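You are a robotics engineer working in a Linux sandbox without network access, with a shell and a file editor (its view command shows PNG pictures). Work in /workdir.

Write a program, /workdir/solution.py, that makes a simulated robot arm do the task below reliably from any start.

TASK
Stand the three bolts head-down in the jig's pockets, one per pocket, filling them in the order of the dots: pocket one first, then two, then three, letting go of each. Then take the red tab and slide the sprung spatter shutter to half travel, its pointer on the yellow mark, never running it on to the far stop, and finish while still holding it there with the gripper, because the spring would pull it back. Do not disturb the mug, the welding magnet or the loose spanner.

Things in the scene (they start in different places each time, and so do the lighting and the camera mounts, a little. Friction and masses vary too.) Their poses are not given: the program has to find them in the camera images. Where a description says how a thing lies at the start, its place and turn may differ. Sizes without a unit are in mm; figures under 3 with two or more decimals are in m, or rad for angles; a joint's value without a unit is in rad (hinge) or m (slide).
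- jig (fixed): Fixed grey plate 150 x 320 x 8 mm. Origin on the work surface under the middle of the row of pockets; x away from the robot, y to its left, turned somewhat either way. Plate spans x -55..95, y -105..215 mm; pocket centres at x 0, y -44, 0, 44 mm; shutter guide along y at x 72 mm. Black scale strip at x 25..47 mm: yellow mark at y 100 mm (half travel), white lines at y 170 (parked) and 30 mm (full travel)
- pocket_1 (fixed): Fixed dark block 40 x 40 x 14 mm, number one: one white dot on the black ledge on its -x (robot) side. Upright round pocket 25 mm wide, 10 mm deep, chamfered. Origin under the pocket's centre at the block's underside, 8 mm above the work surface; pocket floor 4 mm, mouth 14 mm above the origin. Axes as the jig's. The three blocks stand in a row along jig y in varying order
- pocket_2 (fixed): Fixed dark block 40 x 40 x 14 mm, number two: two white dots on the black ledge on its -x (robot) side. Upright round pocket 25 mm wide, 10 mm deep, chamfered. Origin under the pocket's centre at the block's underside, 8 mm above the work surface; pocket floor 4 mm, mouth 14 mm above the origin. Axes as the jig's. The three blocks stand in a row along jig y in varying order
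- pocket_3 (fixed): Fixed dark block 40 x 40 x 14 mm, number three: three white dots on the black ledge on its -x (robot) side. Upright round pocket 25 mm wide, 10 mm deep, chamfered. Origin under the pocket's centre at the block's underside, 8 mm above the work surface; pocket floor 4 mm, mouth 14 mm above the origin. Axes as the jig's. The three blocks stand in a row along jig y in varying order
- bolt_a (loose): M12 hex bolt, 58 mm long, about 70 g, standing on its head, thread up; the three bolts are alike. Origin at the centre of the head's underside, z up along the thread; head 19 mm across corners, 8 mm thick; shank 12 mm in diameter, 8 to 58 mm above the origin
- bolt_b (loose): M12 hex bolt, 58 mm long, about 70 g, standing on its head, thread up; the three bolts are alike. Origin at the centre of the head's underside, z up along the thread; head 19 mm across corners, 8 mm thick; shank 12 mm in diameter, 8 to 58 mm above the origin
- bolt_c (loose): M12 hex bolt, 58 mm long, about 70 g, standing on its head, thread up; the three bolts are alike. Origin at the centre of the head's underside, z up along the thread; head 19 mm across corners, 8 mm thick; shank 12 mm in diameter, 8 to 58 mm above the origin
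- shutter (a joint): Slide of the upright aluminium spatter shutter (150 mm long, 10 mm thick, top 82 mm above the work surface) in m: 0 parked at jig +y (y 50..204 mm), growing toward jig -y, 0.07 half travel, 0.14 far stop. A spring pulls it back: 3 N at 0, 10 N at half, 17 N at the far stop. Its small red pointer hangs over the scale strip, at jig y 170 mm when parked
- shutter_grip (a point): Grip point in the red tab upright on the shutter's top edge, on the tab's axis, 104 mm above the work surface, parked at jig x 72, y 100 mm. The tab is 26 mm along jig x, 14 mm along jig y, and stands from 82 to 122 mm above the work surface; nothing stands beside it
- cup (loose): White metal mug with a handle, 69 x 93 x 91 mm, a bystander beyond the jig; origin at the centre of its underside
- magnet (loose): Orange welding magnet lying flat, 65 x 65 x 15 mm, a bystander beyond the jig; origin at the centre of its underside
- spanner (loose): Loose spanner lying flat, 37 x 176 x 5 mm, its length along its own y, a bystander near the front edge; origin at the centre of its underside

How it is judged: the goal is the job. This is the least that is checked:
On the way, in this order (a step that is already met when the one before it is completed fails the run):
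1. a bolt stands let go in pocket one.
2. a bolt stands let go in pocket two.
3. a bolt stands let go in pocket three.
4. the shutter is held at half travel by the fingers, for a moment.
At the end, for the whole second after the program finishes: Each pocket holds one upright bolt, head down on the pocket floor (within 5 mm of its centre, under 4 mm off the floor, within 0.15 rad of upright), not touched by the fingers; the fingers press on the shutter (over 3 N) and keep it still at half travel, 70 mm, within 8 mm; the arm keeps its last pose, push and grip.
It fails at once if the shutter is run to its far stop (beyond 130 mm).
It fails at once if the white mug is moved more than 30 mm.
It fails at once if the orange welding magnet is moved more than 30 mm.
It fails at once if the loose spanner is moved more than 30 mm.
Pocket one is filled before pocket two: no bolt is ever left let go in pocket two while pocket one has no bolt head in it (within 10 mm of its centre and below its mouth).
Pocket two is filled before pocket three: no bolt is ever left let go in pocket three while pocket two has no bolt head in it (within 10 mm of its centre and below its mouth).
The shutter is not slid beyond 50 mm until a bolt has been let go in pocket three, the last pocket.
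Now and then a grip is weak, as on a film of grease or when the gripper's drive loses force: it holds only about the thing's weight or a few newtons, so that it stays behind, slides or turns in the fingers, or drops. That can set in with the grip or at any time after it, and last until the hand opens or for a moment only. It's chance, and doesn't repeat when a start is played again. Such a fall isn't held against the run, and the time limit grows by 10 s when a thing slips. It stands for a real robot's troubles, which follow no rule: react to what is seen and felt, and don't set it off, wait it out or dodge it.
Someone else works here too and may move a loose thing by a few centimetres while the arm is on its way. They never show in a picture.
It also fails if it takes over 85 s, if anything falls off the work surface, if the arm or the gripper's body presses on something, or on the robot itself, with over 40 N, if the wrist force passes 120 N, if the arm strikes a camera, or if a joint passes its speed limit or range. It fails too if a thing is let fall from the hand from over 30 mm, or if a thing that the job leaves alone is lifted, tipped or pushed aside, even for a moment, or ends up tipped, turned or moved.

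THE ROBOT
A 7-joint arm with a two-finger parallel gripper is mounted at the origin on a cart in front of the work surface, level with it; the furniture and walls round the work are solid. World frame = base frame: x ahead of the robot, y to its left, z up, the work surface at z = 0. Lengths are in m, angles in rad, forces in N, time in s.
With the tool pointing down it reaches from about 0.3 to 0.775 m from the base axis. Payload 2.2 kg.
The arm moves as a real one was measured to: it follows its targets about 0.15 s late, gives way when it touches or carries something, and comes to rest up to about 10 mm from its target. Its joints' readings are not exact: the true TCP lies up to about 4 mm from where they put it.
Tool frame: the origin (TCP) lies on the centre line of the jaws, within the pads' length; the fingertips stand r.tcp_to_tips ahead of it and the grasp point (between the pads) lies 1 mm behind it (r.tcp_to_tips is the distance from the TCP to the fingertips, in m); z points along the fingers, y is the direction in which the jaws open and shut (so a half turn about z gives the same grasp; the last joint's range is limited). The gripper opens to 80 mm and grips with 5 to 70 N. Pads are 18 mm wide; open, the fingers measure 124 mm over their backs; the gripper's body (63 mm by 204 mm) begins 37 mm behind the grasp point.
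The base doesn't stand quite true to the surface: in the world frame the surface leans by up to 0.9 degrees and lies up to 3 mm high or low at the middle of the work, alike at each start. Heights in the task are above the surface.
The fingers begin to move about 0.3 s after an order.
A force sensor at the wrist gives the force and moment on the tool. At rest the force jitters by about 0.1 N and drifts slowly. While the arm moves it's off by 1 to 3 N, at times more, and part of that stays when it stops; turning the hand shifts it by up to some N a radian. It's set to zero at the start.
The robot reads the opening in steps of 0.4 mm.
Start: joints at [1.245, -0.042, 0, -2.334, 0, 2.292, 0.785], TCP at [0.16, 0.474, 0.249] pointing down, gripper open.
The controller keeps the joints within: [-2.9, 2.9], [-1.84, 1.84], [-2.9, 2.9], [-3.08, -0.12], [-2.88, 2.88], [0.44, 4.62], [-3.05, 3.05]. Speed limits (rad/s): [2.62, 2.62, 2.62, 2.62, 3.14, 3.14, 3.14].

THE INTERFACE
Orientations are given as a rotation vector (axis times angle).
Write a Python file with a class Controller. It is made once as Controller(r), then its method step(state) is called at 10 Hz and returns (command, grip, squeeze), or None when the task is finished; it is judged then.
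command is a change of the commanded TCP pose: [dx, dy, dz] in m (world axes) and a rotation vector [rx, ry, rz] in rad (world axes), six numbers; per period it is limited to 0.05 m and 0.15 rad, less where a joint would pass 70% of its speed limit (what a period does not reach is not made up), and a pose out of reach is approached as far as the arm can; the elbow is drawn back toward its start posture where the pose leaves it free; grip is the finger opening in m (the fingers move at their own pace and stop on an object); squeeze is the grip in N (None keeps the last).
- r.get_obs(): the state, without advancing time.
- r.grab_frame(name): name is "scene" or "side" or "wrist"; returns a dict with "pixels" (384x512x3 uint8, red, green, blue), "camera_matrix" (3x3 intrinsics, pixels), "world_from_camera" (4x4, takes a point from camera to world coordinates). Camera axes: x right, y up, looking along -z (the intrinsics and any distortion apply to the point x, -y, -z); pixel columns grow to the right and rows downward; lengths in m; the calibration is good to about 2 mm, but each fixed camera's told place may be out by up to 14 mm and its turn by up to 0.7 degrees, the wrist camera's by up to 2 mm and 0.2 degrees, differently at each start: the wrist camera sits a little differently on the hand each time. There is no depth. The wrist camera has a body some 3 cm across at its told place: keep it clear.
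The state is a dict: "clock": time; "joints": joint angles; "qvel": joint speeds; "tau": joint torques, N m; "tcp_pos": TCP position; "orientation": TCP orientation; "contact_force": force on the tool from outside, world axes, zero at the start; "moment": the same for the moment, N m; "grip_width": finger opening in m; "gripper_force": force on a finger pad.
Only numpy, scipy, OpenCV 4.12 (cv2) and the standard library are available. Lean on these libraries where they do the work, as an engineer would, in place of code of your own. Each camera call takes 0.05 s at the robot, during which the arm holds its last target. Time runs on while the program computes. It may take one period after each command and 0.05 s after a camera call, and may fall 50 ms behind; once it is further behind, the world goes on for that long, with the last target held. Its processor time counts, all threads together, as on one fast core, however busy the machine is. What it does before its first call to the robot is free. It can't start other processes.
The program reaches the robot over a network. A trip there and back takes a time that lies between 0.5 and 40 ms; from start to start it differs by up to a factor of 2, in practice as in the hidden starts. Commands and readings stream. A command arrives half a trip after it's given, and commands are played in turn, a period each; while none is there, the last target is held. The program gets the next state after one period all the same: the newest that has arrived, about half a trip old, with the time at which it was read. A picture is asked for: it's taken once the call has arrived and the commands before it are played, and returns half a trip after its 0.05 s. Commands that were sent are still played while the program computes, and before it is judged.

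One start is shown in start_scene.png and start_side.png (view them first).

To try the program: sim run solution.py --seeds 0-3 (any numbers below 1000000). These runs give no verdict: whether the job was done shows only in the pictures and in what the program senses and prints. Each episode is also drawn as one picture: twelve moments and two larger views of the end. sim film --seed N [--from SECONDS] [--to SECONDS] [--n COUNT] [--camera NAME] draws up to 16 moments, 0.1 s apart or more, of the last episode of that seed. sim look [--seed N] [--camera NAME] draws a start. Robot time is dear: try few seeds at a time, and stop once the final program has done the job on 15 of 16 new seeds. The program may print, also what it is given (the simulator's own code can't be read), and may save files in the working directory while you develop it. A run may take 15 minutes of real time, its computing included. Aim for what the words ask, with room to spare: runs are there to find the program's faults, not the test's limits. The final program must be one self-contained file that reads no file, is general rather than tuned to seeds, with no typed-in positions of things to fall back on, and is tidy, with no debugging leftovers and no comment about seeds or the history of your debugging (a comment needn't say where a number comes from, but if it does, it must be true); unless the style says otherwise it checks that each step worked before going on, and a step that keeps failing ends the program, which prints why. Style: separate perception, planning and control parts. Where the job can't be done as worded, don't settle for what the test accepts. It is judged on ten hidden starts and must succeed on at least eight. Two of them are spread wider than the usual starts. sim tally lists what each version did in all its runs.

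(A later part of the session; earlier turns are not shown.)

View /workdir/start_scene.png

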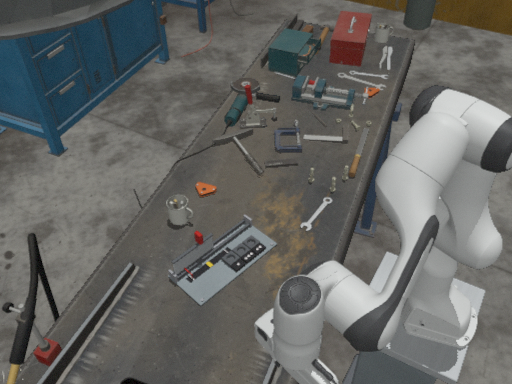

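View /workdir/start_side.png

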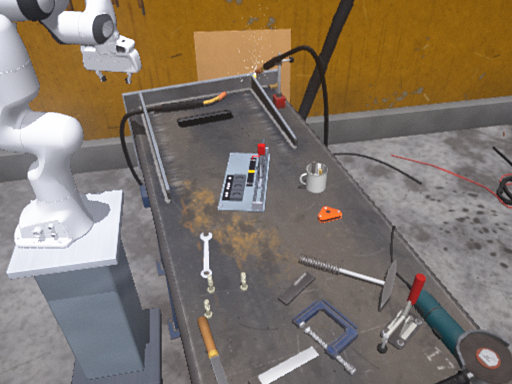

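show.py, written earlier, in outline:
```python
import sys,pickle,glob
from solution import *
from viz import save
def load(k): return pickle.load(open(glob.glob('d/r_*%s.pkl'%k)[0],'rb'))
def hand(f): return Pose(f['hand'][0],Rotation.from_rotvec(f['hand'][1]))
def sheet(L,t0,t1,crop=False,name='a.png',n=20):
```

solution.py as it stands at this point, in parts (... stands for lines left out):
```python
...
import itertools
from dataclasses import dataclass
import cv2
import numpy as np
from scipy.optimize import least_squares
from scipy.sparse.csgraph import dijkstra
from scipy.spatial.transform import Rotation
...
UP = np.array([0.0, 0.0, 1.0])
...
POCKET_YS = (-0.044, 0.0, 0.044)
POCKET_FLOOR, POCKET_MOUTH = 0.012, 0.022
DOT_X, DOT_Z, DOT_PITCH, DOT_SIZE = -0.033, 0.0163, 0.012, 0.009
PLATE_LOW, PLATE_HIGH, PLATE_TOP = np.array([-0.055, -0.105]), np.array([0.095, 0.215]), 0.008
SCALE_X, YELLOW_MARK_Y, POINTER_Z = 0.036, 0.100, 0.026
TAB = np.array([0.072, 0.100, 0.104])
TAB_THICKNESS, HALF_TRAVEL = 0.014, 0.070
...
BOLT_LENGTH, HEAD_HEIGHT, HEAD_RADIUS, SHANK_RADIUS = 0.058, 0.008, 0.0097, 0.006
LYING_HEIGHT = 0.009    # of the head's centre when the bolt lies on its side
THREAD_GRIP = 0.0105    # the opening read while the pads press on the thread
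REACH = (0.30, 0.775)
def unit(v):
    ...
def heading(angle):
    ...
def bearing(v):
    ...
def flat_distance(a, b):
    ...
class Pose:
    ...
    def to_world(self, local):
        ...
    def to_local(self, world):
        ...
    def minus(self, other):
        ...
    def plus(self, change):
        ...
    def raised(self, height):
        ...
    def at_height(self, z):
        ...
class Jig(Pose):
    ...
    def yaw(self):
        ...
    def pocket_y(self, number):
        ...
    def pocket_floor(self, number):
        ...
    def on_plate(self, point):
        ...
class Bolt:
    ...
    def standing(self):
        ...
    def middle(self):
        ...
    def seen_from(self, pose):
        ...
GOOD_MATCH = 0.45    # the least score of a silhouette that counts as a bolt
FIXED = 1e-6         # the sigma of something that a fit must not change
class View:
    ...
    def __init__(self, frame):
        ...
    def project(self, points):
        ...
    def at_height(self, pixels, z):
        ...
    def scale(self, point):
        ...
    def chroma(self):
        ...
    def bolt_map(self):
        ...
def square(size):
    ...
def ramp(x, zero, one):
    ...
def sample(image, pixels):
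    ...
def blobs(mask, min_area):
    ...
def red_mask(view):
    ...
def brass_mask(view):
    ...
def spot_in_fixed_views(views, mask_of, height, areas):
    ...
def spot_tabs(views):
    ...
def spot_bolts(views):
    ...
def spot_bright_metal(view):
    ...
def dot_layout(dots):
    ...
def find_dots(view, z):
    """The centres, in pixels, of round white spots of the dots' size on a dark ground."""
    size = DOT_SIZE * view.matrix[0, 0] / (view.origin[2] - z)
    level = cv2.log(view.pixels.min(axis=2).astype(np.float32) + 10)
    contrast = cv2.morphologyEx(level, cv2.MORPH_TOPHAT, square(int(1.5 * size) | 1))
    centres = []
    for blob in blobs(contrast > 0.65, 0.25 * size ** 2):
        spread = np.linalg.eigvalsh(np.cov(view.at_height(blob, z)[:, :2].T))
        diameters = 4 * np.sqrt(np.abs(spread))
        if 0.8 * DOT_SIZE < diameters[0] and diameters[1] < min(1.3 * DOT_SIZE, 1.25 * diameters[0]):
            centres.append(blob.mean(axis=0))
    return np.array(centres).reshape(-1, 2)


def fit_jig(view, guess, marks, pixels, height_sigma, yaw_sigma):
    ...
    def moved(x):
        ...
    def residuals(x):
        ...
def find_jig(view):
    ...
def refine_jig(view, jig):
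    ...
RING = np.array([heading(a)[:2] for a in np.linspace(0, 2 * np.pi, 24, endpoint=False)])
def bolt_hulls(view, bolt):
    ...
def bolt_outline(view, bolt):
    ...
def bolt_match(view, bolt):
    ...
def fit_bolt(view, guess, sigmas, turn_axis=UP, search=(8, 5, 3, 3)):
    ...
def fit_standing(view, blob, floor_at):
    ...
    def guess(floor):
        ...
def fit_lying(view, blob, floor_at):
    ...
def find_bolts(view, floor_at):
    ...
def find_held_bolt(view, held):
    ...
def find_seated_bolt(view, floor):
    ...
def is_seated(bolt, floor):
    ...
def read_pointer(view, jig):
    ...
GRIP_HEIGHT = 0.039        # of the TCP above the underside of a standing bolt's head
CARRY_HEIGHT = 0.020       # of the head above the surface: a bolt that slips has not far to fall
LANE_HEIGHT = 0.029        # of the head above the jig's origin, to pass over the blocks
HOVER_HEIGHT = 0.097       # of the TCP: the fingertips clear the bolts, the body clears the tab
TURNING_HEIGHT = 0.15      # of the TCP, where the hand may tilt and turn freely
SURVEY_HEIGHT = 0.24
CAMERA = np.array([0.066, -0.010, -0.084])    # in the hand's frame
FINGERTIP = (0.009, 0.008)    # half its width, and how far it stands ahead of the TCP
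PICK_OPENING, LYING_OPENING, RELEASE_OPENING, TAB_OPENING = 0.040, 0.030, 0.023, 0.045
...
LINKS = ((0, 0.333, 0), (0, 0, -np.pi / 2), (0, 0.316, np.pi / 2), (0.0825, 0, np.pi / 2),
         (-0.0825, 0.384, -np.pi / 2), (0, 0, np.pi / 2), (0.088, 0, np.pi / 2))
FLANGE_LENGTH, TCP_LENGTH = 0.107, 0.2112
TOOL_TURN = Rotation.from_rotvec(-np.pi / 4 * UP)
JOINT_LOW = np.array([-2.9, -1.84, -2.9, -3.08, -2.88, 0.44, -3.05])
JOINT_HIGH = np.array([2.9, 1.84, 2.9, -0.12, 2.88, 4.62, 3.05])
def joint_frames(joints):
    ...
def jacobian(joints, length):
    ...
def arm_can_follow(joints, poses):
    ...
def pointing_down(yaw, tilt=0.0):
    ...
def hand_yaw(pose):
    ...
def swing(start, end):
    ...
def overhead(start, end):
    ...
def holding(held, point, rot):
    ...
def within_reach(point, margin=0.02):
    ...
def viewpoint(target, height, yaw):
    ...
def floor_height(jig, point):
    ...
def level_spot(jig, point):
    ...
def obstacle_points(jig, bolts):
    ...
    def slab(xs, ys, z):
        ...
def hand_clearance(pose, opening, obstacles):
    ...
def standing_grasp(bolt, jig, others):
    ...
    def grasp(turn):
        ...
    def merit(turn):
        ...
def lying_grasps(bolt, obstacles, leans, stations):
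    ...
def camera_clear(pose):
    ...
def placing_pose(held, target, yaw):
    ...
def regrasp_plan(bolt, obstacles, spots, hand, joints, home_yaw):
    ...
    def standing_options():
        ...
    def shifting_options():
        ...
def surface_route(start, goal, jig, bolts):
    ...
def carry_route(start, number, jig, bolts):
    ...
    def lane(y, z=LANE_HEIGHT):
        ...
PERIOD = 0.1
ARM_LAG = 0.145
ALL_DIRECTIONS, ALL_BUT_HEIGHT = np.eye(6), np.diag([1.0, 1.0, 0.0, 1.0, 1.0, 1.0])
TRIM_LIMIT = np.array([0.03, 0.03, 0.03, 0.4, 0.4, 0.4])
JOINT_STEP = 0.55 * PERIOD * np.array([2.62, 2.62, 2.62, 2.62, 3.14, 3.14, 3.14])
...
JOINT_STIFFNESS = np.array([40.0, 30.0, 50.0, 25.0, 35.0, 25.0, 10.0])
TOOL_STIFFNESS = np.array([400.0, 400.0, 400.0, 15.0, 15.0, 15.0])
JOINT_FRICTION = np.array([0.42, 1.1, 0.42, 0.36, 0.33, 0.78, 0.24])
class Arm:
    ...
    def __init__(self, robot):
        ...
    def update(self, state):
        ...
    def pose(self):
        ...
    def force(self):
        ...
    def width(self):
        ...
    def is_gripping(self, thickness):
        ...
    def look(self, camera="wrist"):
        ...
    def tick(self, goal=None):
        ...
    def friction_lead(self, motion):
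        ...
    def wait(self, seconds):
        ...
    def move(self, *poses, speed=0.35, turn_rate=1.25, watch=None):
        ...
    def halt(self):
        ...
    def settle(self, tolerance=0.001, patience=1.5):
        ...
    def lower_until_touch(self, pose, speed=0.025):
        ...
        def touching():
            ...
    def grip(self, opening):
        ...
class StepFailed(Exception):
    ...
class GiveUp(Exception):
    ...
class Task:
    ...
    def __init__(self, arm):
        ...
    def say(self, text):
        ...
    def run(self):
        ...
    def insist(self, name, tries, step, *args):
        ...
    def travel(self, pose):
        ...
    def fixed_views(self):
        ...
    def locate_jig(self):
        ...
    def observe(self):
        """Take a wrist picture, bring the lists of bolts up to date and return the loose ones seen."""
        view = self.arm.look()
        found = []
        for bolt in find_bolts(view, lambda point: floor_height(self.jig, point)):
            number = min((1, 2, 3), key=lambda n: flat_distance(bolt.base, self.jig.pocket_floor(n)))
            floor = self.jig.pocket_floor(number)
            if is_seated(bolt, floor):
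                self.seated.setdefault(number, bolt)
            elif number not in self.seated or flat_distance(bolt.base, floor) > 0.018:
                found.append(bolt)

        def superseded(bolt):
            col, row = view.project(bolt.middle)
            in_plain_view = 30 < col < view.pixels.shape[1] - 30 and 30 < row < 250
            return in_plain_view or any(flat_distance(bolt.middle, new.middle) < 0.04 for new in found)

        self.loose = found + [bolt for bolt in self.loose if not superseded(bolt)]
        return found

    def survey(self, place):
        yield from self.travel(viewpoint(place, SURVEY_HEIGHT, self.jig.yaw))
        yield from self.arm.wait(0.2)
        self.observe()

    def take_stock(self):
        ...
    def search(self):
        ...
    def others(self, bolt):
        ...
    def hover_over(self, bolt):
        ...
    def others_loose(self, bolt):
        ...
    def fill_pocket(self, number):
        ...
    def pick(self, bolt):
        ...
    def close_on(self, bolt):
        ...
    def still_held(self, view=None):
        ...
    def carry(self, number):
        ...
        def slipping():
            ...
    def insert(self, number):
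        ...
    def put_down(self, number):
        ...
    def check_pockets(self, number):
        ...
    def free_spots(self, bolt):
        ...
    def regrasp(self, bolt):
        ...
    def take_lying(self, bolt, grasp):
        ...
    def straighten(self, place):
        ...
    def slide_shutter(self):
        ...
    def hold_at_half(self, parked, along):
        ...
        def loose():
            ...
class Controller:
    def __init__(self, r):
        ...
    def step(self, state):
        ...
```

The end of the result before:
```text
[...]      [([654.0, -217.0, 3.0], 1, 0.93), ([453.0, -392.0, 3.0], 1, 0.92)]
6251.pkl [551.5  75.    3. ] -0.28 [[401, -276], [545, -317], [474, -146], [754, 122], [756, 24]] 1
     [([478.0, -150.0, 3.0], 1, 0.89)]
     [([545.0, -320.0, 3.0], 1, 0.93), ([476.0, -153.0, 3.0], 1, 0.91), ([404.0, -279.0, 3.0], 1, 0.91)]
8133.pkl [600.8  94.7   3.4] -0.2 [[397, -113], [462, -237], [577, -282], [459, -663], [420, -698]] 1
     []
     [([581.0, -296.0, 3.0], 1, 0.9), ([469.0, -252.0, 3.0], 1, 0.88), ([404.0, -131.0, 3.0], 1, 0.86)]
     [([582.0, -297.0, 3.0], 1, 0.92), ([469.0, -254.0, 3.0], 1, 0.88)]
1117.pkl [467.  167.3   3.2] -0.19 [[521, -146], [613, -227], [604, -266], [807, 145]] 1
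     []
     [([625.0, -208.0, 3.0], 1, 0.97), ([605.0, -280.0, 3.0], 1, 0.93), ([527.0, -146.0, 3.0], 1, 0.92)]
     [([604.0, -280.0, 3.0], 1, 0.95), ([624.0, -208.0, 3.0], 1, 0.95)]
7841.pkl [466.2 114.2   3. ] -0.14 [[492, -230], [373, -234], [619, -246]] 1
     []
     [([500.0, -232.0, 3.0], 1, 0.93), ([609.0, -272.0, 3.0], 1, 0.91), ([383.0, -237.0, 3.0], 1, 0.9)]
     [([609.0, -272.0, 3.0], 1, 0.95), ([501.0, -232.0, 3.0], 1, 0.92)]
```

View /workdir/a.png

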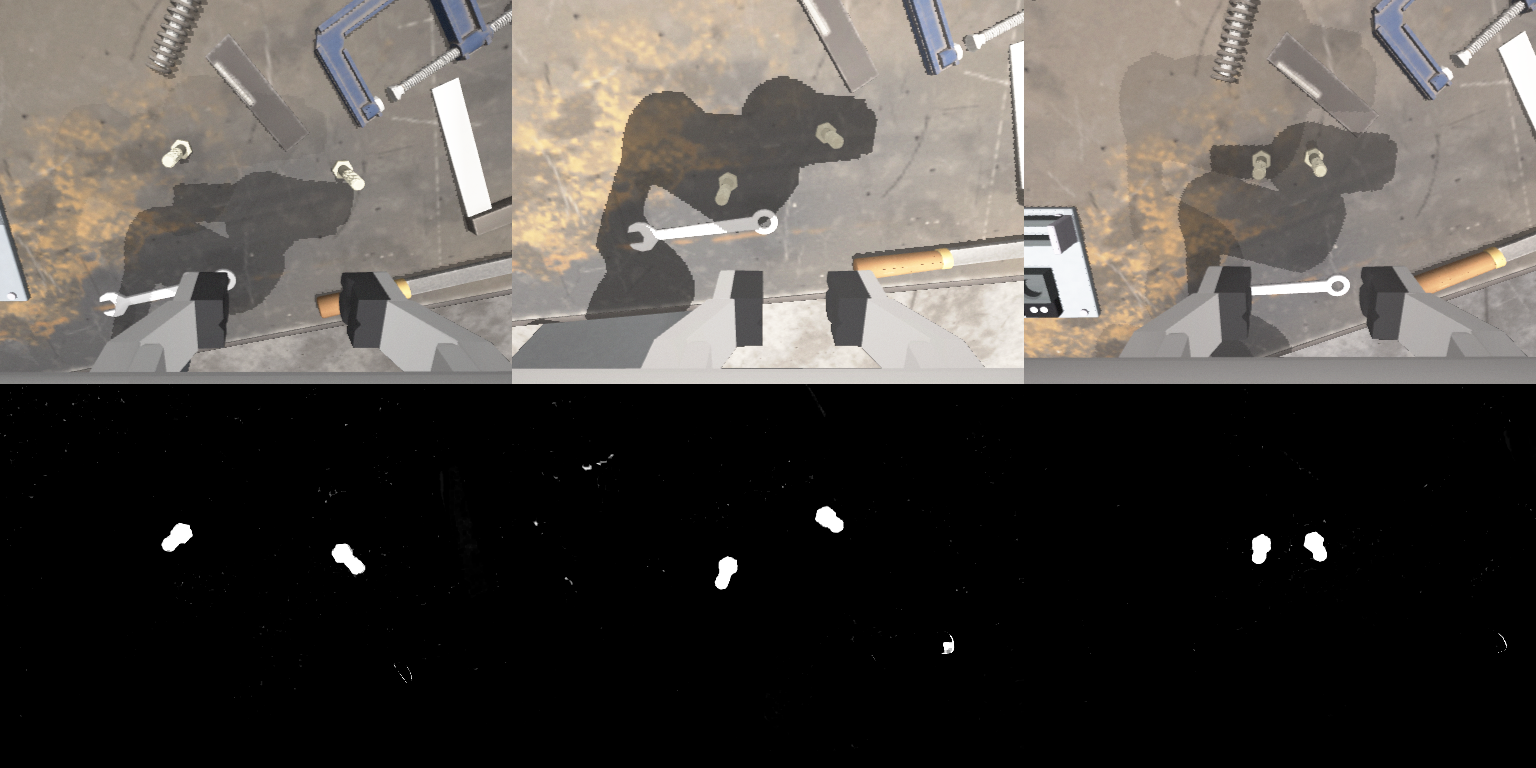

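```bash
cd /workdir; python3 - <<'E'
from show import *
L=load('5193');v=View(L['fr'][3]);d=find_dots(v,DOT_Z);print(d,v.at_height(d,DOT_Z)*1000,spot_tabs([View(f) for f in L['fr'][1:3]]))
size = DOT_SIZE * v.matrix[0, 0] / (v.origin[2] - DOT_Z)
level = cv2.log(v.pixels.min(axis=2).astype(np.float32) + 10)
c = cv2.morphologyEx(level, cv2.MORPH_TOPHAT, square(int(1.5 * size) | 1))
save('a.png',cv2.resize(np.hstack([v.pixels,np.repeat(((c>.65)*127+np.clip(c*70,0,128)).astype('u1')[...,None],3,2)]),None,fx=2,fy=2,interpolation=0))
E
```

View /workdir/a.png

```text
[[239.  198.6]
 [250.1 200.5]
 [261.2 202.1]
 [285.1 205.7]
 [330.7 212.7]] [[437.6  91.7  16.3]
 [435.5  79.8  16.3]
 [433.7  67.9  16.3]
 [429.6  42.   16.3]
 [421.5  -8.   16.3]] [array([0.5, 0.1, 0.1])]
```

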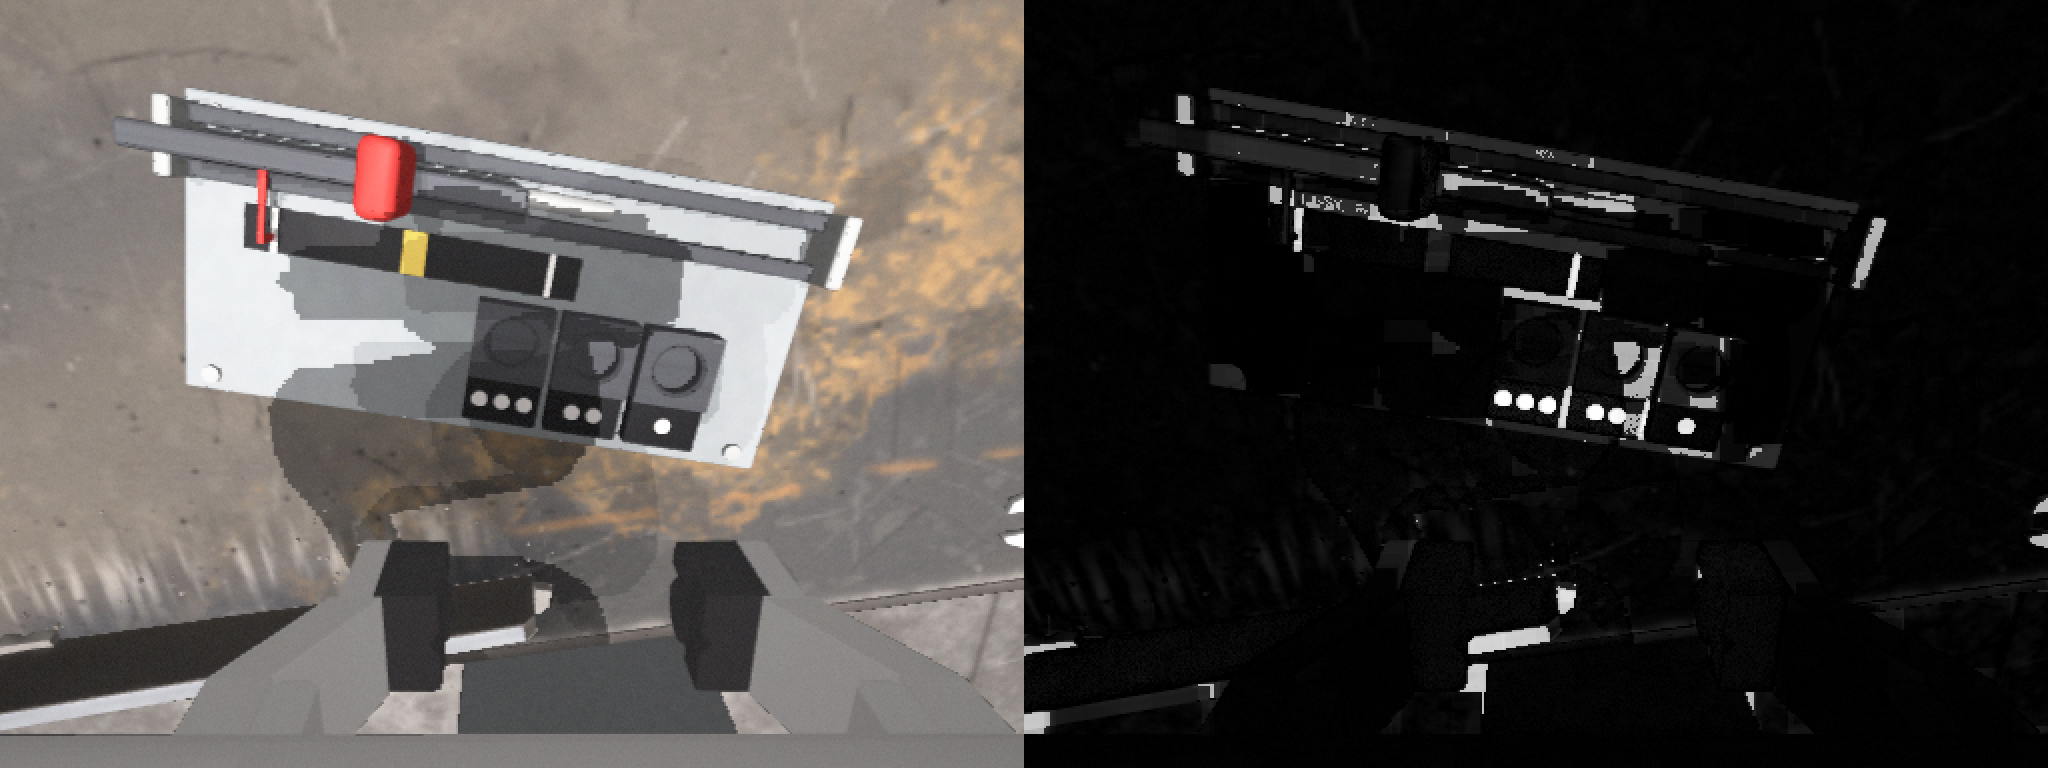

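```bash
cd /workdir; python3 - <<'E'
s=open('solution.py').read()
def rep(a,b):
    global s
    assert s.count(a)==1,(s.count(a),a)
    s=s.replace(a,b)
i=s.index("    for blob in blobs(contrast > 0.65");j=s.index("    return np.array(centres)")
s=s[:i]+'''    for threshold in (0.95, 1.3, 0.6):    # shadows and glare move the level at which a dot stands alone
        for blob in blobs(contrast > threshold, 0.25 * size ** 2):
            spread = np.linalg.eigvalsh(np.cov(view.at_height(blob, z)[:, :2].T))
            short, long = 4 * np.sqrt(np.abs(spread))
            centre = blob.mean(axis=0)
            if (0.8 * DOT_SIZE < short and long < min(1.3 * DOT_SIZE, 1.25 * short)
                    and all(np.linalg.norm(centre - other) > size / 2 for other in centres)):
                centres.append(centre)
'''+s[j:]
rep('''            elif number not in self.seated or flat_distance(bolt.base, floor) > 0.018:
                found.append(bolt)
''','''            elif np.hypot(*bolt.base[:2]) < REACH[1] + 0.01 and (
                    number not in self.seated or flat_distance(bolt.base, floor) > 0.018):
                found.append(bolt)
''')
rep('''        self.loose = found + [bolt for bolt in self.loose if not superseded(bolt)]
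        return found
''','''        known = found + [bolt for bolt in self.loose if not superseded(bolt)]
        self.loose = sorted(known, key=lambda bolt: not bolt.standing)[:3 - len(self.seated)]
        return found
''')
open('solution.py','w').write(s)
E
sed -n '/^# Planning/,$p' solution.py
```

```text
# Planning
# ======================================================================================

GRIP_HEIGHT = 0.039        # of the TCP above the underside of a standing bolt's head
CARRY_HEIGHT = 0.020       # of the head above the surface: a bolt that slips has not far to fall
LANE_HEIGHT = 0.029        # of the head above the jig's origin, to pass over the blocks
HOVER_HEIGHT = 0.097       # of the TCP: the fingertips clear the bolts, the body clears the tab
TURNING_HEIGHT = 0.15      # of the TCP, where the hand may tilt and turn freely
SURVEY_HEIGHT = 0.24
CAMERA = np.array([0.066, -0.010, -0.084])    # in the hand's frame
FINGERTIP = (0.009, 0.008)    # half its width, and how far it stands ahead of the TCP
PICK_OPENING, LYING_OPENING, RELEASE_OPENING, TAB_OPENING = 0.040, 0.030, 0.023, 0.045

# The arm's links as modified Denavit-Hartenberg rows: a, d, twist.
LINKS = ((0, 0.333, 0), (0, 0, -np.pi / 2), (0, 0.316, np.pi / 2), (0.0825, 0, np.pi / 2),
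         (-0.0825, 0.384, -np.pi / 2), (0, 0, np.pi / 2), (0.088, 0, np.pi / 2))
FLANGE_LENGTH, TCP_LENGTH = 0.107, 0.2112
TOOL_TURN = Rotation.from_rotvec(-np.pi / 4 * UP)
JOINT_LOW = np.array([-2.9, -1.84, -2.9, -3.08, -2.88, 0.44, -3.05])
JOINT_HIGH = np.array([2.9, 1.84, 2.9, -0.12, 2.88, 4.62, 3.05])


def joint_frames(joints):
    """The frame of each joint, as 4 x 4 matrices."""
    frame, frames = np.eye(4), []
    for (a, d, twist), angle in zip(LINKS, joints):
        ct, st, c, s = np.cos(twist), np.sin(twist), np.cos(angle), np.sin(angle)
        frame = frame @ [[c, -s, 0, a], [s * ct, c * ct, -st, -d * st],
                         [s * st, c * st, ct, d * ct], [0, 0, 0, 1]]
        frames.append(frame)
    return np.array(frames)


def jacobian(joints, length):
    """The Jacobian of the point on the tool's axis that lies this far beyond the last joint."""
    frames = joint_frames(joints)
    axes, origins = frames[:, :3, 2], frames[:, :3, 3]
    return np.vstack([np.cross(axes, origins[-1] + length * axes[-1] - origins).T, axes.T])


def arm_can_follow(joints, poses):
    """Whether the arm follows these poses smoothly, inside its limits and with its wrist high."""
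    for start, end in zip(poses, poses[1:]):
        leg = end.minus(start)
        steps = int(max(np.linalg.norm(leg[:3]) / 0.03, np.linalg.norm(leg[3:]) / 0.12)) + 1
        for share in np.arange(1, steps + 1) / steps:
            last = joint_frames(joints)[-1]
            tcp = Pose(last[:3, 3] + TCP_LENGTH * last[:3, 2],
                       Rotation.from_matrix(last[:3, :3]) * TOOL_TURN)
            slopes = jacobian(joints, TCP_LENGTH)
            elbow = -0.2 * joints[2] * np.eye(7)[2]
            step = elbow + np.linalg.pinv(slopes) @ (start.plus(leg * share).minus(tcp) - slopes @ elbow)
            joints = joints + step
            if (np.abs(step).max() > 0.3 or joint_frames(joints)[5, 2, 3] < 0.1
                    or np.any(joints < JOINT_LOW + 0.06) or np.any(joints > JOINT_HIGH - 0.06)):
                return False
    return True


def pointing_down(yaw, tilt=0.0):
    """The hand's orientation; a positive tilt swings the fingers toward the camera's side."""
    return Rotation.from_euler("ZYX", [yaw, -tilt, np.pi])


def hand_yaw(pose):
    """The hand's yaw, unwrapped to the range that the last joint covers."""
    middle = bearing(pose.pos) + np.pi / 4
    yaw = bearing(pose.rot.apply([0.0, 1.0, 0.0])) + np.pi / 2
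    return middle + (yaw - middle + np.pi) % (2 * np.pi) - np.pi


def swing(start, end):
    """Waypoints to a pose that turn the hand the way round that the last joint allows."""
    yaws = hand_yaw(start), hand_yaw(end)
    if abs(yaws[1] - yaws[0]) < 2.0:
        return [end]
    return [Pose(start.pos + (end.pos - start.pos) * share,
                 pointing_down(np.interp(share, (0, 1), yaws))) for share in (1 / 3, 2 / 3)] + [end]


def overhead(start, end):
    """Waypoints that rise, turn the hand where it has room, and come down on to a pose."""
    above_start, above_end = start.at_height(TURNING_HEIGHT), end.at_height(TURNING_HEIGHT)
    return [above_start, *swing(above_start, above_end), end]


def holding(held, point, rot):
    """The hand's pose that puts the head of the held bolt at a point."""
    return Pose(point - rot.apply(held.base), rot)


def within_reach(point, margin=0.02):
    radius = np.hypot(*point[:2])
    scale = np.clip(radius, REACH[0] + margin, REACH[1] - margin) / radius
    return point * [scale, scale, 1.0]


def viewpoint(target, height, yaw):
    """A pose from which the wrist camera has the target near the middle of its picture."""
    pos = np.r_[target[:2], height] + (0.22 * (height - CAMERA[2]) - CAMERA[0]) * heading(yaw)
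    return Pose(within_reach(pos, 0.06), pointing_down(yaw))


def floor_height(jig, point):
    """The height of what a bolt at this place would rest on."""
    x, y, _ = jig.to_local(point)
    if abs(y) < 0.064 and abs(x) < 0.020:
        in_pocket = min(np.hypot(x, y - pocket) for pocket in POCKET_YS) < 0.008
        return jig.pos[2] + (POCKET_FLOOR if in_pocket else POCKET_MOUTH)
    if abs(y) < 0.064 and -0.046 < x < 0:
        return jig.pos[2] + DOT_Z
    return jig.pos[2] + (PLATE_TOP if jig.on_plate(point) else 0.0)


def level_spot(jig, point):
    """The nearest place where the whole of a bolt's head is supported."""
    rim = 0.0085 * np.array([heading(jig.yaw + a) for a in np.arange(8) * np.pi / 4])
    for distance in np.arange(0, 0.03, 0.004):
        for a in (2, 6, 4, 0):
            spot = point + distance * unit(rim[a])
            heights = [floor_height(jig, spot + offset) for offset in rim]
            if np.ptp(heights) < 0.001:
                return np.r_[spot[:2], floor_height(jig, spot)]
    return np.r_[point[:2], floor_height(jig, point)]


def obstacle_points(jig, bolts):
    """Points on the tops of the jig's parts and along the given bolts."""
    def slab(xs, ys, z):
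        return [(x, y, z) for x in np.arange(*xs, 0.008) for y in np.arange(*ys, 0.008)]

    parts = (slab((-0.055, 0.096), (-0.105, 0.216), PLATE_TOP)
             + slab((-0.020, 0.021), (-0.064, 0.065), POCKET_MOUTH)
             + slab((0.056, 0.089), (-0.105, 0.216), 0.025)    # guide
             + slab((0.056, 0.089), (-0.105, -0.096), 0.045)   # end stop
             + slab((0.068, 0.077), (0.050, 0.205), 0.082)     # shutter
             + slab((0.060, 0.085), (0.096, 0.105), 0.122))    # tab
    points = [jig.to_world(parts)]
    for bolt in bolts:
        spine = bolt.base + np.linspace(0, BOLT_LENGTH, 8)[:, None] * bolt.axis
        points += [spine + SHANK_RADIUS * heading(a) for a in np.arange(6) * np.pi / 3]
    return np.vstack(points)


def hand_clearance(pose, opening, obstacles):
    """The least distance from the fingers, the gripper's body and the camera to the obstacles."""
    finger = opening / 2 + 0.011
    boxes = (((0, finger, -0.015), (0.010, 0.011, 0.023)),
             ((0, -finger, -0.015), (0.010, 0.011, 0.023)),
             ((0, 0, -0.088), (0.032, 0.102, 0.050)),
             (CAMERA, (0.020, 0.020, 0.020)))
    local = pose.to_local(obstacles)
    gaps = [np.abs(local - centre) - half for centre, half in boxes]
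    return min((np.linalg.norm(np.maximum(gap, 0), axis=1) + np.minimum(gap.max(axis=1), 0)).min()
               for gap in gaps)


def standing_grasp(bolt, jig, others):
    """The grasp of a standing bolt turned least from the jig's axes that leaves room all round."""
    obstacles = obstacle_points(jig, others)

    def grasp(turn):
        return Pose(bolt.base + GRIP_HEIGHT * UP, pointing_down(jig.yaw + turn))

    def merit(turn):
        return min(hand_clearance(grasp(turn), PICK_OPENING, obstacles), 0.014) - 0.002 * abs(turn)

    return grasp(max(np.radians(np.arange(-90, 91, 15)), key=merit))


def lying_grasps(bolt, obstacles, leans, stations):
    """The clear grasps of a lying bolt, at the given distances from the underside of its head.

    Leans are in degrees; with a positive one the hand leans over the thread's end.
    """
    for lean, station, side in itertools.product(leans, stations, (1, -1)):
        tilt = side * np.radians(lean)
        tip_drop = FINGERTIP[0] * abs(np.sin(tilt)) + FINGERTIP[1] * np.cos(tilt)
        pos = bolt.base + station * bolt.axis + (tip_drop - SHANK_RADIUS) * UP
        grasp = Pose(pos, pointing_down(bearing(-side * bolt.axis), tilt))
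        room = hand_clearance(grasp.raised(0.005), LYING_OPENING, obstacles)
        if room > 0.003 and camera_clear(grasp):
            yield grasp


def camera_clear(pose):
    return pose.to_world(CAMERA)[2] > 0.045


def placing_pose(held, target, yaw):
    """The pose with this yaw that puts the held bolt where the target bolt is."""
    tilt = (np.arctan2(target.axis[2], target.axis @ heading(yaw))
            - np.arctan2(-held.axis[2], held.axis[0]))
    return holding(held, target.base, pointing_down(yaw, tilt))


def regrasp_plan(bolt, obstacles, spots, hand, joints, home_yaw):
    """How to move a lying bolt: a grasp, the bolt as it is to be put down, and the hand's yaw then.

    Taken with the hand leaning over its thread, the bolt can be stood on its head a quarter turn
    later. If there is no room for that grasp, it is first laid on a free spot, head outward.
    spots are pairs of a place and a penalty. Returns None if nothing is clear and in reach.
    """
    def standing_options():
        grasps = lying_grasps(bolt, obstacles, (25, 35, 42), [0.043])
        for grasp, (spot, penalty) in itertools.product(grasps, spots):
            for turn in np.radians([0, 30, -30, 180, 150, 210]):
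                yield penalty + 4 * abs(np.sin(turn)), grasp, Bolt(spot, UP), bearing(spot) + turn

    def shifting_options():
        grasps = lying_grasps(bolt, obstacles, (0, -20, -38), (0.028, 0.02))
        for grasp, (spot, penalty) in itertools.product(grasps, spots):
            for turn in np.radians([0, 30, -30, 60, -60]):
                axis = unit(-heading(bearing(spot) + turn) - 0.05 * UP)
                laid = Bolt(spot + LYING_HEIGHT * UP - 0.028 * axis, axis)
                if any(lying_grasps(laid, obstacles, (25, 35), [0.043])):
                    camera_at_head = bolt.seen_from(grasp).axis[0] < 0
                    yaw = bearing(spot) + turn + (0 if camera_at_head else np.pi)
                    yield penalty + 2 * abs(turn), grasp, laid, yaw

    for options in (standing_options, shifting_options):
        ranked = sorted(options(), key=lambda o: o[0] + abs(hand_yaw(o[1]) - hand_yaw(hand))
                        + abs(o[3] - hand_yaw(o[1])) + abs(o[3] - home_yaw))
        for _, grasp, target, yaw in ranked[:80]:
            place = placing_pose(bolt.seen_from(grasp), target, yaw)
            if (hand_clearance(place, PICK_OPENING, obstacles) > 0.01 and camera_clear(place)
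                    and arm_can_follow(joints, [hand, *overhead(hand, grasp), *overhead(grasp, place)])):
                return grasp, target, yaw
    return None


def surface_route(start, goal, jig, bolts):
    """The corners of a short way over the surface round the jig and the bolts, and its cost."""
    margin = 0.019
    low, high = PLATE_LOW - margin - 0.001, PLATE_HIGH + margin + 0.001
    nodes = [start, goal] + [jig.to_world([x, y, 0.0]) for x in (low[0], high[0])
                             for y in (low[1], high[1])]
    nodes += [bolt.middle + 0.06 * heading(a) for bolt in bolts for a in np.arange(8) * np.pi / 4]
    nodes = np.array(nodes) * [1, 1, 0]
    shares = np.linspace(0, 1, 40)[:, None, None, None]
    points = (nodes[:, None] * (1 - shares) + nodes[None] * shares).reshape(-1, 3)
    local = jig.to_local(points)[:, :2]
    depth = np.minimum(local - PLATE_LOW, PLATE_HIGH - local).min(axis=1) + margin
    intrusion = np.maximum(depth, 0) + np.maximum(REACH[0] - np.hypot(*points[:, :2].T), 0)
    for bolt in bolts:
        intrusion += np.maximum(0.052 - flat_distance(points, bolt.middle), 0)
    lengths = flat_distance(nodes[:, None], nodes[None])
    costs = lengths * (1 + 2000 * intrusion.reshape(-1, *lengths.shape).mean(axis=0)) + 0.02
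    totals, previous = dijkstra(costs, indices=0, return_predecessors=True)
    route = [1]
    while previous[route[0]] > 0:
        route.insert(0, previous[route[0]])
    return nodes[route], totals[1]


def carry_route(start, number, jig, bolts):
    """Waypoints for a bolt's head from its place to the ledge before a pocket, and their cost.

    The bolt goes low over the surface to the end of the plate, then along above the ledges.
    """
    def lane(y, z=LANE_HEIGHT):
        return jig.to_world([DOT_X, y, z])

    stop = lane(jig.pocket_y(number))
    if flat_distance(start, stop) < 0.12 and jig.on_plate(start):
        x, y, _ = jig.to_local(start)
        # From behind the pockets the way leads over the bolts that stand in them.
        height = LANE_HEIGHT if x < 0.01 else POCKET_FLOOR + BOLT_LENGTH + 0.01
        return [jig.to_world([x, y, height]), lane(y, height), stop], 0.0
    entry = lane(PLATE_LOW[1] - 0.02, CARRY_HEIGHT)
    corners, cost = surface_route(start, entry, jig, bolts)
    return [start + CARRY_HEIGHT * UP, *(corners + entry[2] * UP), lane(-0.085), stop], cost


# ======================================================================================
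# Control
# ======================================================================================

PERIOD = 0.1
ARM_LAG = 0.145
ALL_DIRECTIONS, ALL_BUT_HEIGHT = np.eye(6), np.diag([1.0, 1.0, 0.0, 1.0, 1.0, 1.0])
TRIM_LIMIT = np.array([0.03, 0.03, 0.03, 0.4, 0.4, 0.4])
JOINT_STEP = 0.55 * PERIOD * np.array([2.62, 2.62, 2.62, 2.62, 3.14, 3.14, 3.14])
# An approximate model of how the arm gives way, used only to lead it through its friction.
JOINT_STIFFNESS = np.array([40.0, 30.0, 50.0, 25.0, 35.0, 25.0, 10.0])
TOOL_STIFFNESS = np.array([400.0, 400.0, 400.0, 15.0, 15.0, 15.0])
JOINT_FRICTION = np.array([0.42, 1.1, 0.42, 0.36, 0.33, 0.78, 0.24])


class Arm:
    """Moves the TCP along smooth paths and trims off the arm's standing error.

    The motion methods are generators that yield one command per period.
    """

    def __init__(self, robot):
        self.robot = robot
        self.state = None
        self.overload = 0.0            # the last step asked for, as a share of what is allowed
        self.mount = None              # the hand's pose in the wrist camera's frame
        self.sliding = np.zeros(7)    # which way each joint's friction is loaded, -1..1
        self.opening, self.squeeze = PICK_OPENING, 45.0
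        self.trimmed = ALL_DIRECTIONS  # projects the error on to the directions being trimmed

    def update(self, state):
        first = self.state is None
        self.state = state
        if first:
            self.goal = self.sent = self.pose
            self.trim = np.zeros(6)
            self.history = [(state["clock"], self.pose)]
            self.look()

    @property
    def pose(self):
        return Pose(np.array(self.state["tcp_pos"]), Rotation.from_rotvec(self.state["orientation"]))
< truncated lines 317-534 >
...t.middle, new.middle) < 0.04 for new in found)

        known = found + [bolt for bolt in self.loose if not superseded(bolt)]
        self.loose = sorted(known, key=lambda bolt: not bolt.standing)[:3 - len(self.seated)]
        return found

    def survey(self, place):
        yield from self.travel(viewpoint(place, SURVEY_HEIGHT, self.jig.yaw))
        yield from self.arm.wait(0.2)
        self.observe()

    def take_stock(self):
        """Look over the prospects until every bolt is accounted for."""
        if len(self.prospects) > 1:
            yield from self.survey(np.mean(self.prospects, axis=0))
        for place in self.prospects:
            known = self.loose + list(self.seated.values())
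            if len(known) < 3 and all(flat_distance(place, bolt.middle) > 0.02 for bolt in known):
                yield from self.survey(place)
        self.prospects = []

    def search(self):
        """Look for lost bolts: first where the fixed cameras suggest, then all round the jig."""
        around = [self.jig.to_world([x, y, 0.0]) for x, y in ((0, -0.2), (0, -0.4), (0, 0.05), (0, 0.3))]
        places = [place for place in spot_bolts(self.fixed_views())
                  if all(flat_distance(place, bolt.middle) > 0.04 for bolt in self.seated.values())]
        for place in places[:2] + around:
            yield from self.survey(place)
            if self.loose or len(self.seated) == 3:
                return
        raise GiveUp("a bolt is nowhere to be seen")

    def others(self, bolt):
        return [other for other in self.loose if other is not bolt] + list(self.seated.values())

    def hover_over(self, bolt):
        """Hover over a bolt until it is seen where it was expected, and return it as seen."""
        for _ in range(4):
            grasp = standing_grasp(Bolt(bolt.middle, UP), self.jig, self.others(bolt))
            yield from self.travel(grasp.at_height(floor_height(self.jig, bolt.middle) + HOVER_HEIGHT))
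            yield from self.arm.settle(0.004, 0.6)
            before = bolt
            bolt = min(self.observe(), key=lambda new: flat_distance(new.middle, before.middle),
                       default=None)
            if bolt is None or flat_distance(before.middle, bolt.middle) > 0.08:
                self.loose = self.others_loose(before)
                self.prospects = [before.middle]
                raise StepFailed("the bolt is no longer where it was seen")
            self.loose = self.others_loose(before)
            if flat_distance(before.middle, bolt.middle) < 0.008:
                return bolt
        raise StepFailed("the bolt does not stay put")

    def others_loose(self, bolt):
        return [other for other in self.loose if other is not bolt]

    # ---- bolts ----

    def fill_pocket(self, number):
        yield from self.take_stock()
        if number not in self.seated and not self.loose:
            yield from self.search()
        if number in self.seated:
            return
        # A fallen bolt comes first, while few bolts in the pockets are in the hand's way.
        bolt = min(self.loose, key=lambda bolt: (
            bolt.standing, carry_route(bolt.base, number, self.jig, self.others(bolt))[1]))
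        bolt = yield from self.hover_over(bolt)
        for _ in range(2):
            if not bolt.standing:
                bolt = yield from self.regrasp(bolt)
                bolt = yield from self.hover_over(bolt)
        if not bolt.standing:
            raise StepFailed("the bolt still lies on its side")
        yield from self.pick(bolt)
        try:
            yield from self.carry(number)
            yield from self.insert(number)
        except StepFailed as failure:
            self.say(f"putting the bolt down: {failure}")
            yield from self.put_down(number)
        yield from self.check_pockets(number)

    def pick(self, bolt):
        arm = self.arm
        grasp = standing_grasp(bolt, self.jig, self.others(bolt))
        if abs(arm.width - PICK_OPENING) > 0.003:
            yield from arm.grip(PICK_OPENING)
        yield from arm.move(grasp.raised(0.035), grasp, speed=0.1)
        yield from arm.settle(0.0015, 0.8)
        view = arm.look()
        seen = fit_bolt(view, bolt, [0.003, 0.003, 0.003, FIXED])
        if seen.score < GOOD_MATCH or flat_distance(seen.base, view.hand.pos) > 0.006:
            raise StepFailed("the bolt is not between the fingers")
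        yield from self.close_on(seen)
        self.loose = self.others_loose(bolt)
        if not self.jig.on_plate(bolt.base):
            self.spots.append(seen.base)

    def close_on(self, bolt):
        """Close the fingers on a bolt between them, and grip anew if the grip is weak."""
        arm, opening = self.arm, self.arm.opening
        for _ in range(3):
            yield from arm.grip(0.0)
            view = arm.look()
            self.held = find_held_bolt(view, bolt.seen_from(view.hand))
            if arm.is_gripping(THREAD_GRIP) and self.held.score > 0.3:
                return
            self.say(f"poor grip: {arm.state['gripper_force']:.0f} N at {1000 * arm.width:.0f} mm")
            yield from arm.grip(opening)
        raise StepFailed("no firm grip on the thread")

    def still_held(self, view=None):
        """Whether the grip feels firm and, in a picture if given, the bolt has not moved in it."""
        if not self.arm.is_gripping(THREAD_GRIP):
            return False
        if view is None:
            return True
        now = find_held_bolt(view, self.held)
        return now.score > 0.3 and np.linalg.norm(now.middle - self.held.middle) < 0.004

    def carry(self, number):
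        arm, rot = self.arm, pointing_down(self.jig.yaw)
        route, _ = carry_route(arm.goal.to_world(self.held.base), number, self.jig, self.others(None))
        ticks = itertools.count(1)

        def slipping():
            return not self.still_held(arm.look() if next(ticks) % 3 == 0 else None)

        lifted = yield from arm.move(holding(self.held, route[0], arm.goal.rot), speed=0.08,
                                     watch=lambda: not self.still_held())
        yield from arm.wait(0.1)
        if not lifted or not self.still_held(arm.look()):
            raise StepFailed("it did not come up with the hand")
        poses = [holding(self.held, point, rot) for point in route[1:]]
        if not (yield from arm.move(*poses, speed=0.22, watch=slipping)):
            yield from arm.halt()
            raise StepFailed("the grip gave way")

    def insert(self, number):
        arm = self.arm
        yield from arm.settle(0.003, 0.4)
        view = arm.look()
        if not self.still_held(view):
            raise StepFailed("the grip gave way")
        self.held = find_held_bolt(view, self.held)
        self.jig = refine_jig(view, self.jig)
        floor = self.jig.pocket_floor(number)
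        seat = holding(self.held, floor, pointing_down(self.jig.yaw))
        yield from arm.move(seat.raised(LANE_HEIGHT - POCKET_FLOOR), speed=0.09)
        yield from arm.move(seat.raised(POCKET_MOUTH - POCKET_FLOOR + 0.003), speed=0.02)
        yield from arm.settle(0.001, 1.0)
        if not self.still_held(arm.look()):
            raise StepFailed("the grip gave way over the pocket")
        for _ in range(2):
            yield from arm.lower_until_touch(seat.raised(-0.004))
            if arm.pose.pos[2] < seat.pos[2] + 0.004:
                yield from arm.grip(RELEASE_OPENING)
                return
            self.say("the head caught on the pocket's rim")
            yield from arm.move(seat.raised(LANE_HEIGHT - POCKET_FLOOR), speed=0.05)
            yield from arm.settle(0.001, 0.8)
            view = arm.look()
            self.held, self.jig = find_held_bolt(view, self.held), refine_jig(view, self.jig)
            seat = holding(self.held, self.jig.pocket_floor(number), seat.rot)
            yield from arm.move(seat.raised(LANE_HEIGHT - POCKET_FLOOR))
            yield from arm.settle(0.001, 0.8)
        raise StepFailed("it does not go into the pocket")

    def put_down(self, number):
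        """Stand the bolt on the nearest level place and let go, so that it can be gripped anew."""
        arm, pocket = self.arm, self.jig.pocket_floor(number)
        head = arm.goal.to_world(self.held.base)
        spot = pocket if flat_distance(head, pocket) < 0.01 else level_spot(self.jig, head)
        rest = holding(self.held, spot, arm.goal.rot)
        if flat_distance(head, spot) > 0.001:
            yield from arm.move(rest.at_height(arm.goal.pos[2]), speed=0.05)
        yield from arm.lower_until_touch(rest.raised(-0.004), speed=0.04)
        yield from arm.grip(RELEASE_OPENING)

    def check_pockets(self, number):
        """Rise from the bolt just let go and see that it, and those before it, are seated."""
        arm = self.arm
        head = arm.goal.to_world(self.held.base)
        yield from arm.move(arm.goal.raised(0.052), speed=0.13)
        arm.opening = PICK_OPENING
        if flat_distance(head, self.jig.pocket_floor(number)) < 0.01:
            view = arm.look()
            for n in range(1, number + 1):
                self.seated[n] = find_seated_bolt(view, self.jig.pocket_floor(n))
                if not self.seated[n]:
                    del self.seated[n]
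                    self.prospects = [self.jig.pocket_floor(n)]
        if number not in self.seated:
            self.prospects = [head]
            self.observe()
            raise StepFailed("no bolt stands in the pocket yet")
        if len(self.loose) > 1 and not self.prospects:    # someone may have moved them meanwhile
            self.prospects = [bolt.middle for bolt in self.loose]

    def free_spots(self, bolt):
        """Places for a fallen bolt, each with a penalty for being near the spanner."""
        spots = list(self.spots)
        if not self.jig.on_plate(bolt.middle):
            spots.append(np.r_[bolt.middle[:2], self.jig.pos[2]])
        spots.append(self.jig.to_world([0.02, PLATE_LOW[1] - 0.11, 0.0]))
        return [(spot, 200 * (0.09 - flat_distance(self.bright, spot).min(initial=0.09))) for spot in spots]

    def regrasp(self, bolt):
        """Stand a lying bolt up, or shift it to where it can be; returns it as it should then be."""
        arm = self.arm
        plan = regrasp_plan(bolt, obstacle_points(self.jig, self.others(bolt)), self.free_spots(bolt),
                            arm.goal, arm.state["joints"], self.jig.yaw)
        if plan is None:
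            raise GiveUp("there is no room to take the fallen bolt")
        grasp, target, yaw = plan
        self.say("standing a fallen bolt up" if target.standing else "shifting a fallen bolt")
        self.loose, self.prospects = self.others_loose(bolt), [bolt.middle]
        try:
            yield from self.take_lying(bolt, grasp)
        except StepFailed:
            yield from self.straighten(bolt.middle)
            raise
        place = placing_pose(self.held, target, yaw)
        yield from arm.move(*overhead(arm.goal, place.raised(0.016)), speed=0.22)
        yield from arm.settle(0.003, 0.6)
        yield from arm.lower_until_touch(place.raised(-0.007), speed=0.03)
        yield from arm.grip(LYING_OPENING)
        yield from arm.move(Pose(arm.goal.to_world([0.0, 0.0, -0.025]), place.rot), speed=0.1)
        yield from self.straighten(target.middle)
        self.prospects = []
        return target

    def take_lying(self, bolt, grasp):
        arm = self.arm
        arm.opening = LYING_OPENING
        yield from arm.move(*overhead(arm.goal, grasp.raised(0.02)), speed=0.22)
        yield from arm.settle(0.002, 0.8)
        seen = fit_bolt(arm.look(), bolt, [0.002, 0.002, 0.002, 0.03])
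        yield from arm.lower_until_touch(grasp.raised(-0.003), speed=0.035)
        yield from self.close_on(seen)
        yield from arm.move(grasp.raised(0.02), speed=0.08)
        if not self.still_held(arm.look()):
            yield from arm.lower_until_touch(grasp)
            yield from arm.grip(LYING_OPENING)
            raise StepFailed("the fallen bolt did not come up with the hand")

    def straighten(self, place):
        upright = Pose(np.r_[place[:2], TURNING_HEIGHT], pointing_down(self.jig.yaw))
        yield from self.arm.move(*overhead(self.arm.goal, upright), speed=0.25, turn_rate=1.4)

    # ---- shutter ----

    def slide_shutter(self):
        """Grip the tab across its flats, so that a pad pushes it, with the camera over the scale."""
        arm = self.arm
        arm.opening = TAB_OPENING
        rot = pointing_down(self.jig.yaw + np.pi)
        over = Pose(self.jig.to_world(TAB + 0.05 * UP), rot)
        start = arm.goal.at_height(over.pos[2])
        yield from arm.move(start, *swing(start, over), turn_rate=1.45)
        yield from arm.settle(0.003, 0.6)
        self.jig = refine_jig(arm.look(), self.jig)
        parked = Pose(self.jig.to_world(TAB), rot)
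        yield from arm.move(parked, speed=0.1)
        yield from arm.settle(0.0015, 0.8)
        along = self.jig.rot.apply([0.0, -1.0, 0.0, ])
        arm.trimmed = np.outer(np.r_[along, 0, 0, 0], np.r_[along, 0, 0, 0])    # the guide does the rest
        yield from arm.grip(0.0)
        try:
            yield from self.hold_at_half(parked, along)
        except StepFailed:
            yield from arm.move(parked, speed=0.07)
            yield from arm.settle(0.003, 0.6)
            yield from arm.grip(TAB_OPENING)
            raise
        finally:
            arm.trimmed = ALL_DIRECTIONS

    def hold_at_half(self, parked, along):
        arm, push = self.arm, HALF_TRAVEL

        def loose():
            return not arm.is_gripping(TAB_THICKNESS)

        for _ in range(4):
            goal = Pose(parked.pos + push * along, parked.rot)
            if loose() or not (yield from arm.move(goal, speed=0.06, watch=loose)):
                raise StepFailed("no firm grip on the tab")
            yield from arm.wait(0.9)
            view = arm.look()
            self.jig = refine_jig(view, self.jig)
            travel = read_pointer(view, self.jig)
            if travel is None or abs(travel - HALF_TRAVEL) > 0.015:
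                raise StepFailed("the pointer is not near the yellow mark")
            if abs(travel - HALF_TRAVEL) < 0.002:
                break
            push = (view.hand.pos - parked.pos) @ along + HALF_TRAVEL - travel
        arm.trimmed = np.zeros((6, 6))
        yield from arm.wait(0.6)
        travel = read_pointer(arm.look(), self.jig)
        if loose() or travel is None or abs(travel - HALF_TRAVEL) > 0.004:
            raise StepFailed("the shutter did not stay on the yellow mark")
        self.say(f"shutter held at {1000 * travel:.1f} mm")


class Controller:
    def __init__(self, r):
        self.arm = Arm(r)
        self.commands = Task(self.arm).run()

    def step(self, state):
        self.arm.update(state)
        return next(self.commands, None)
```

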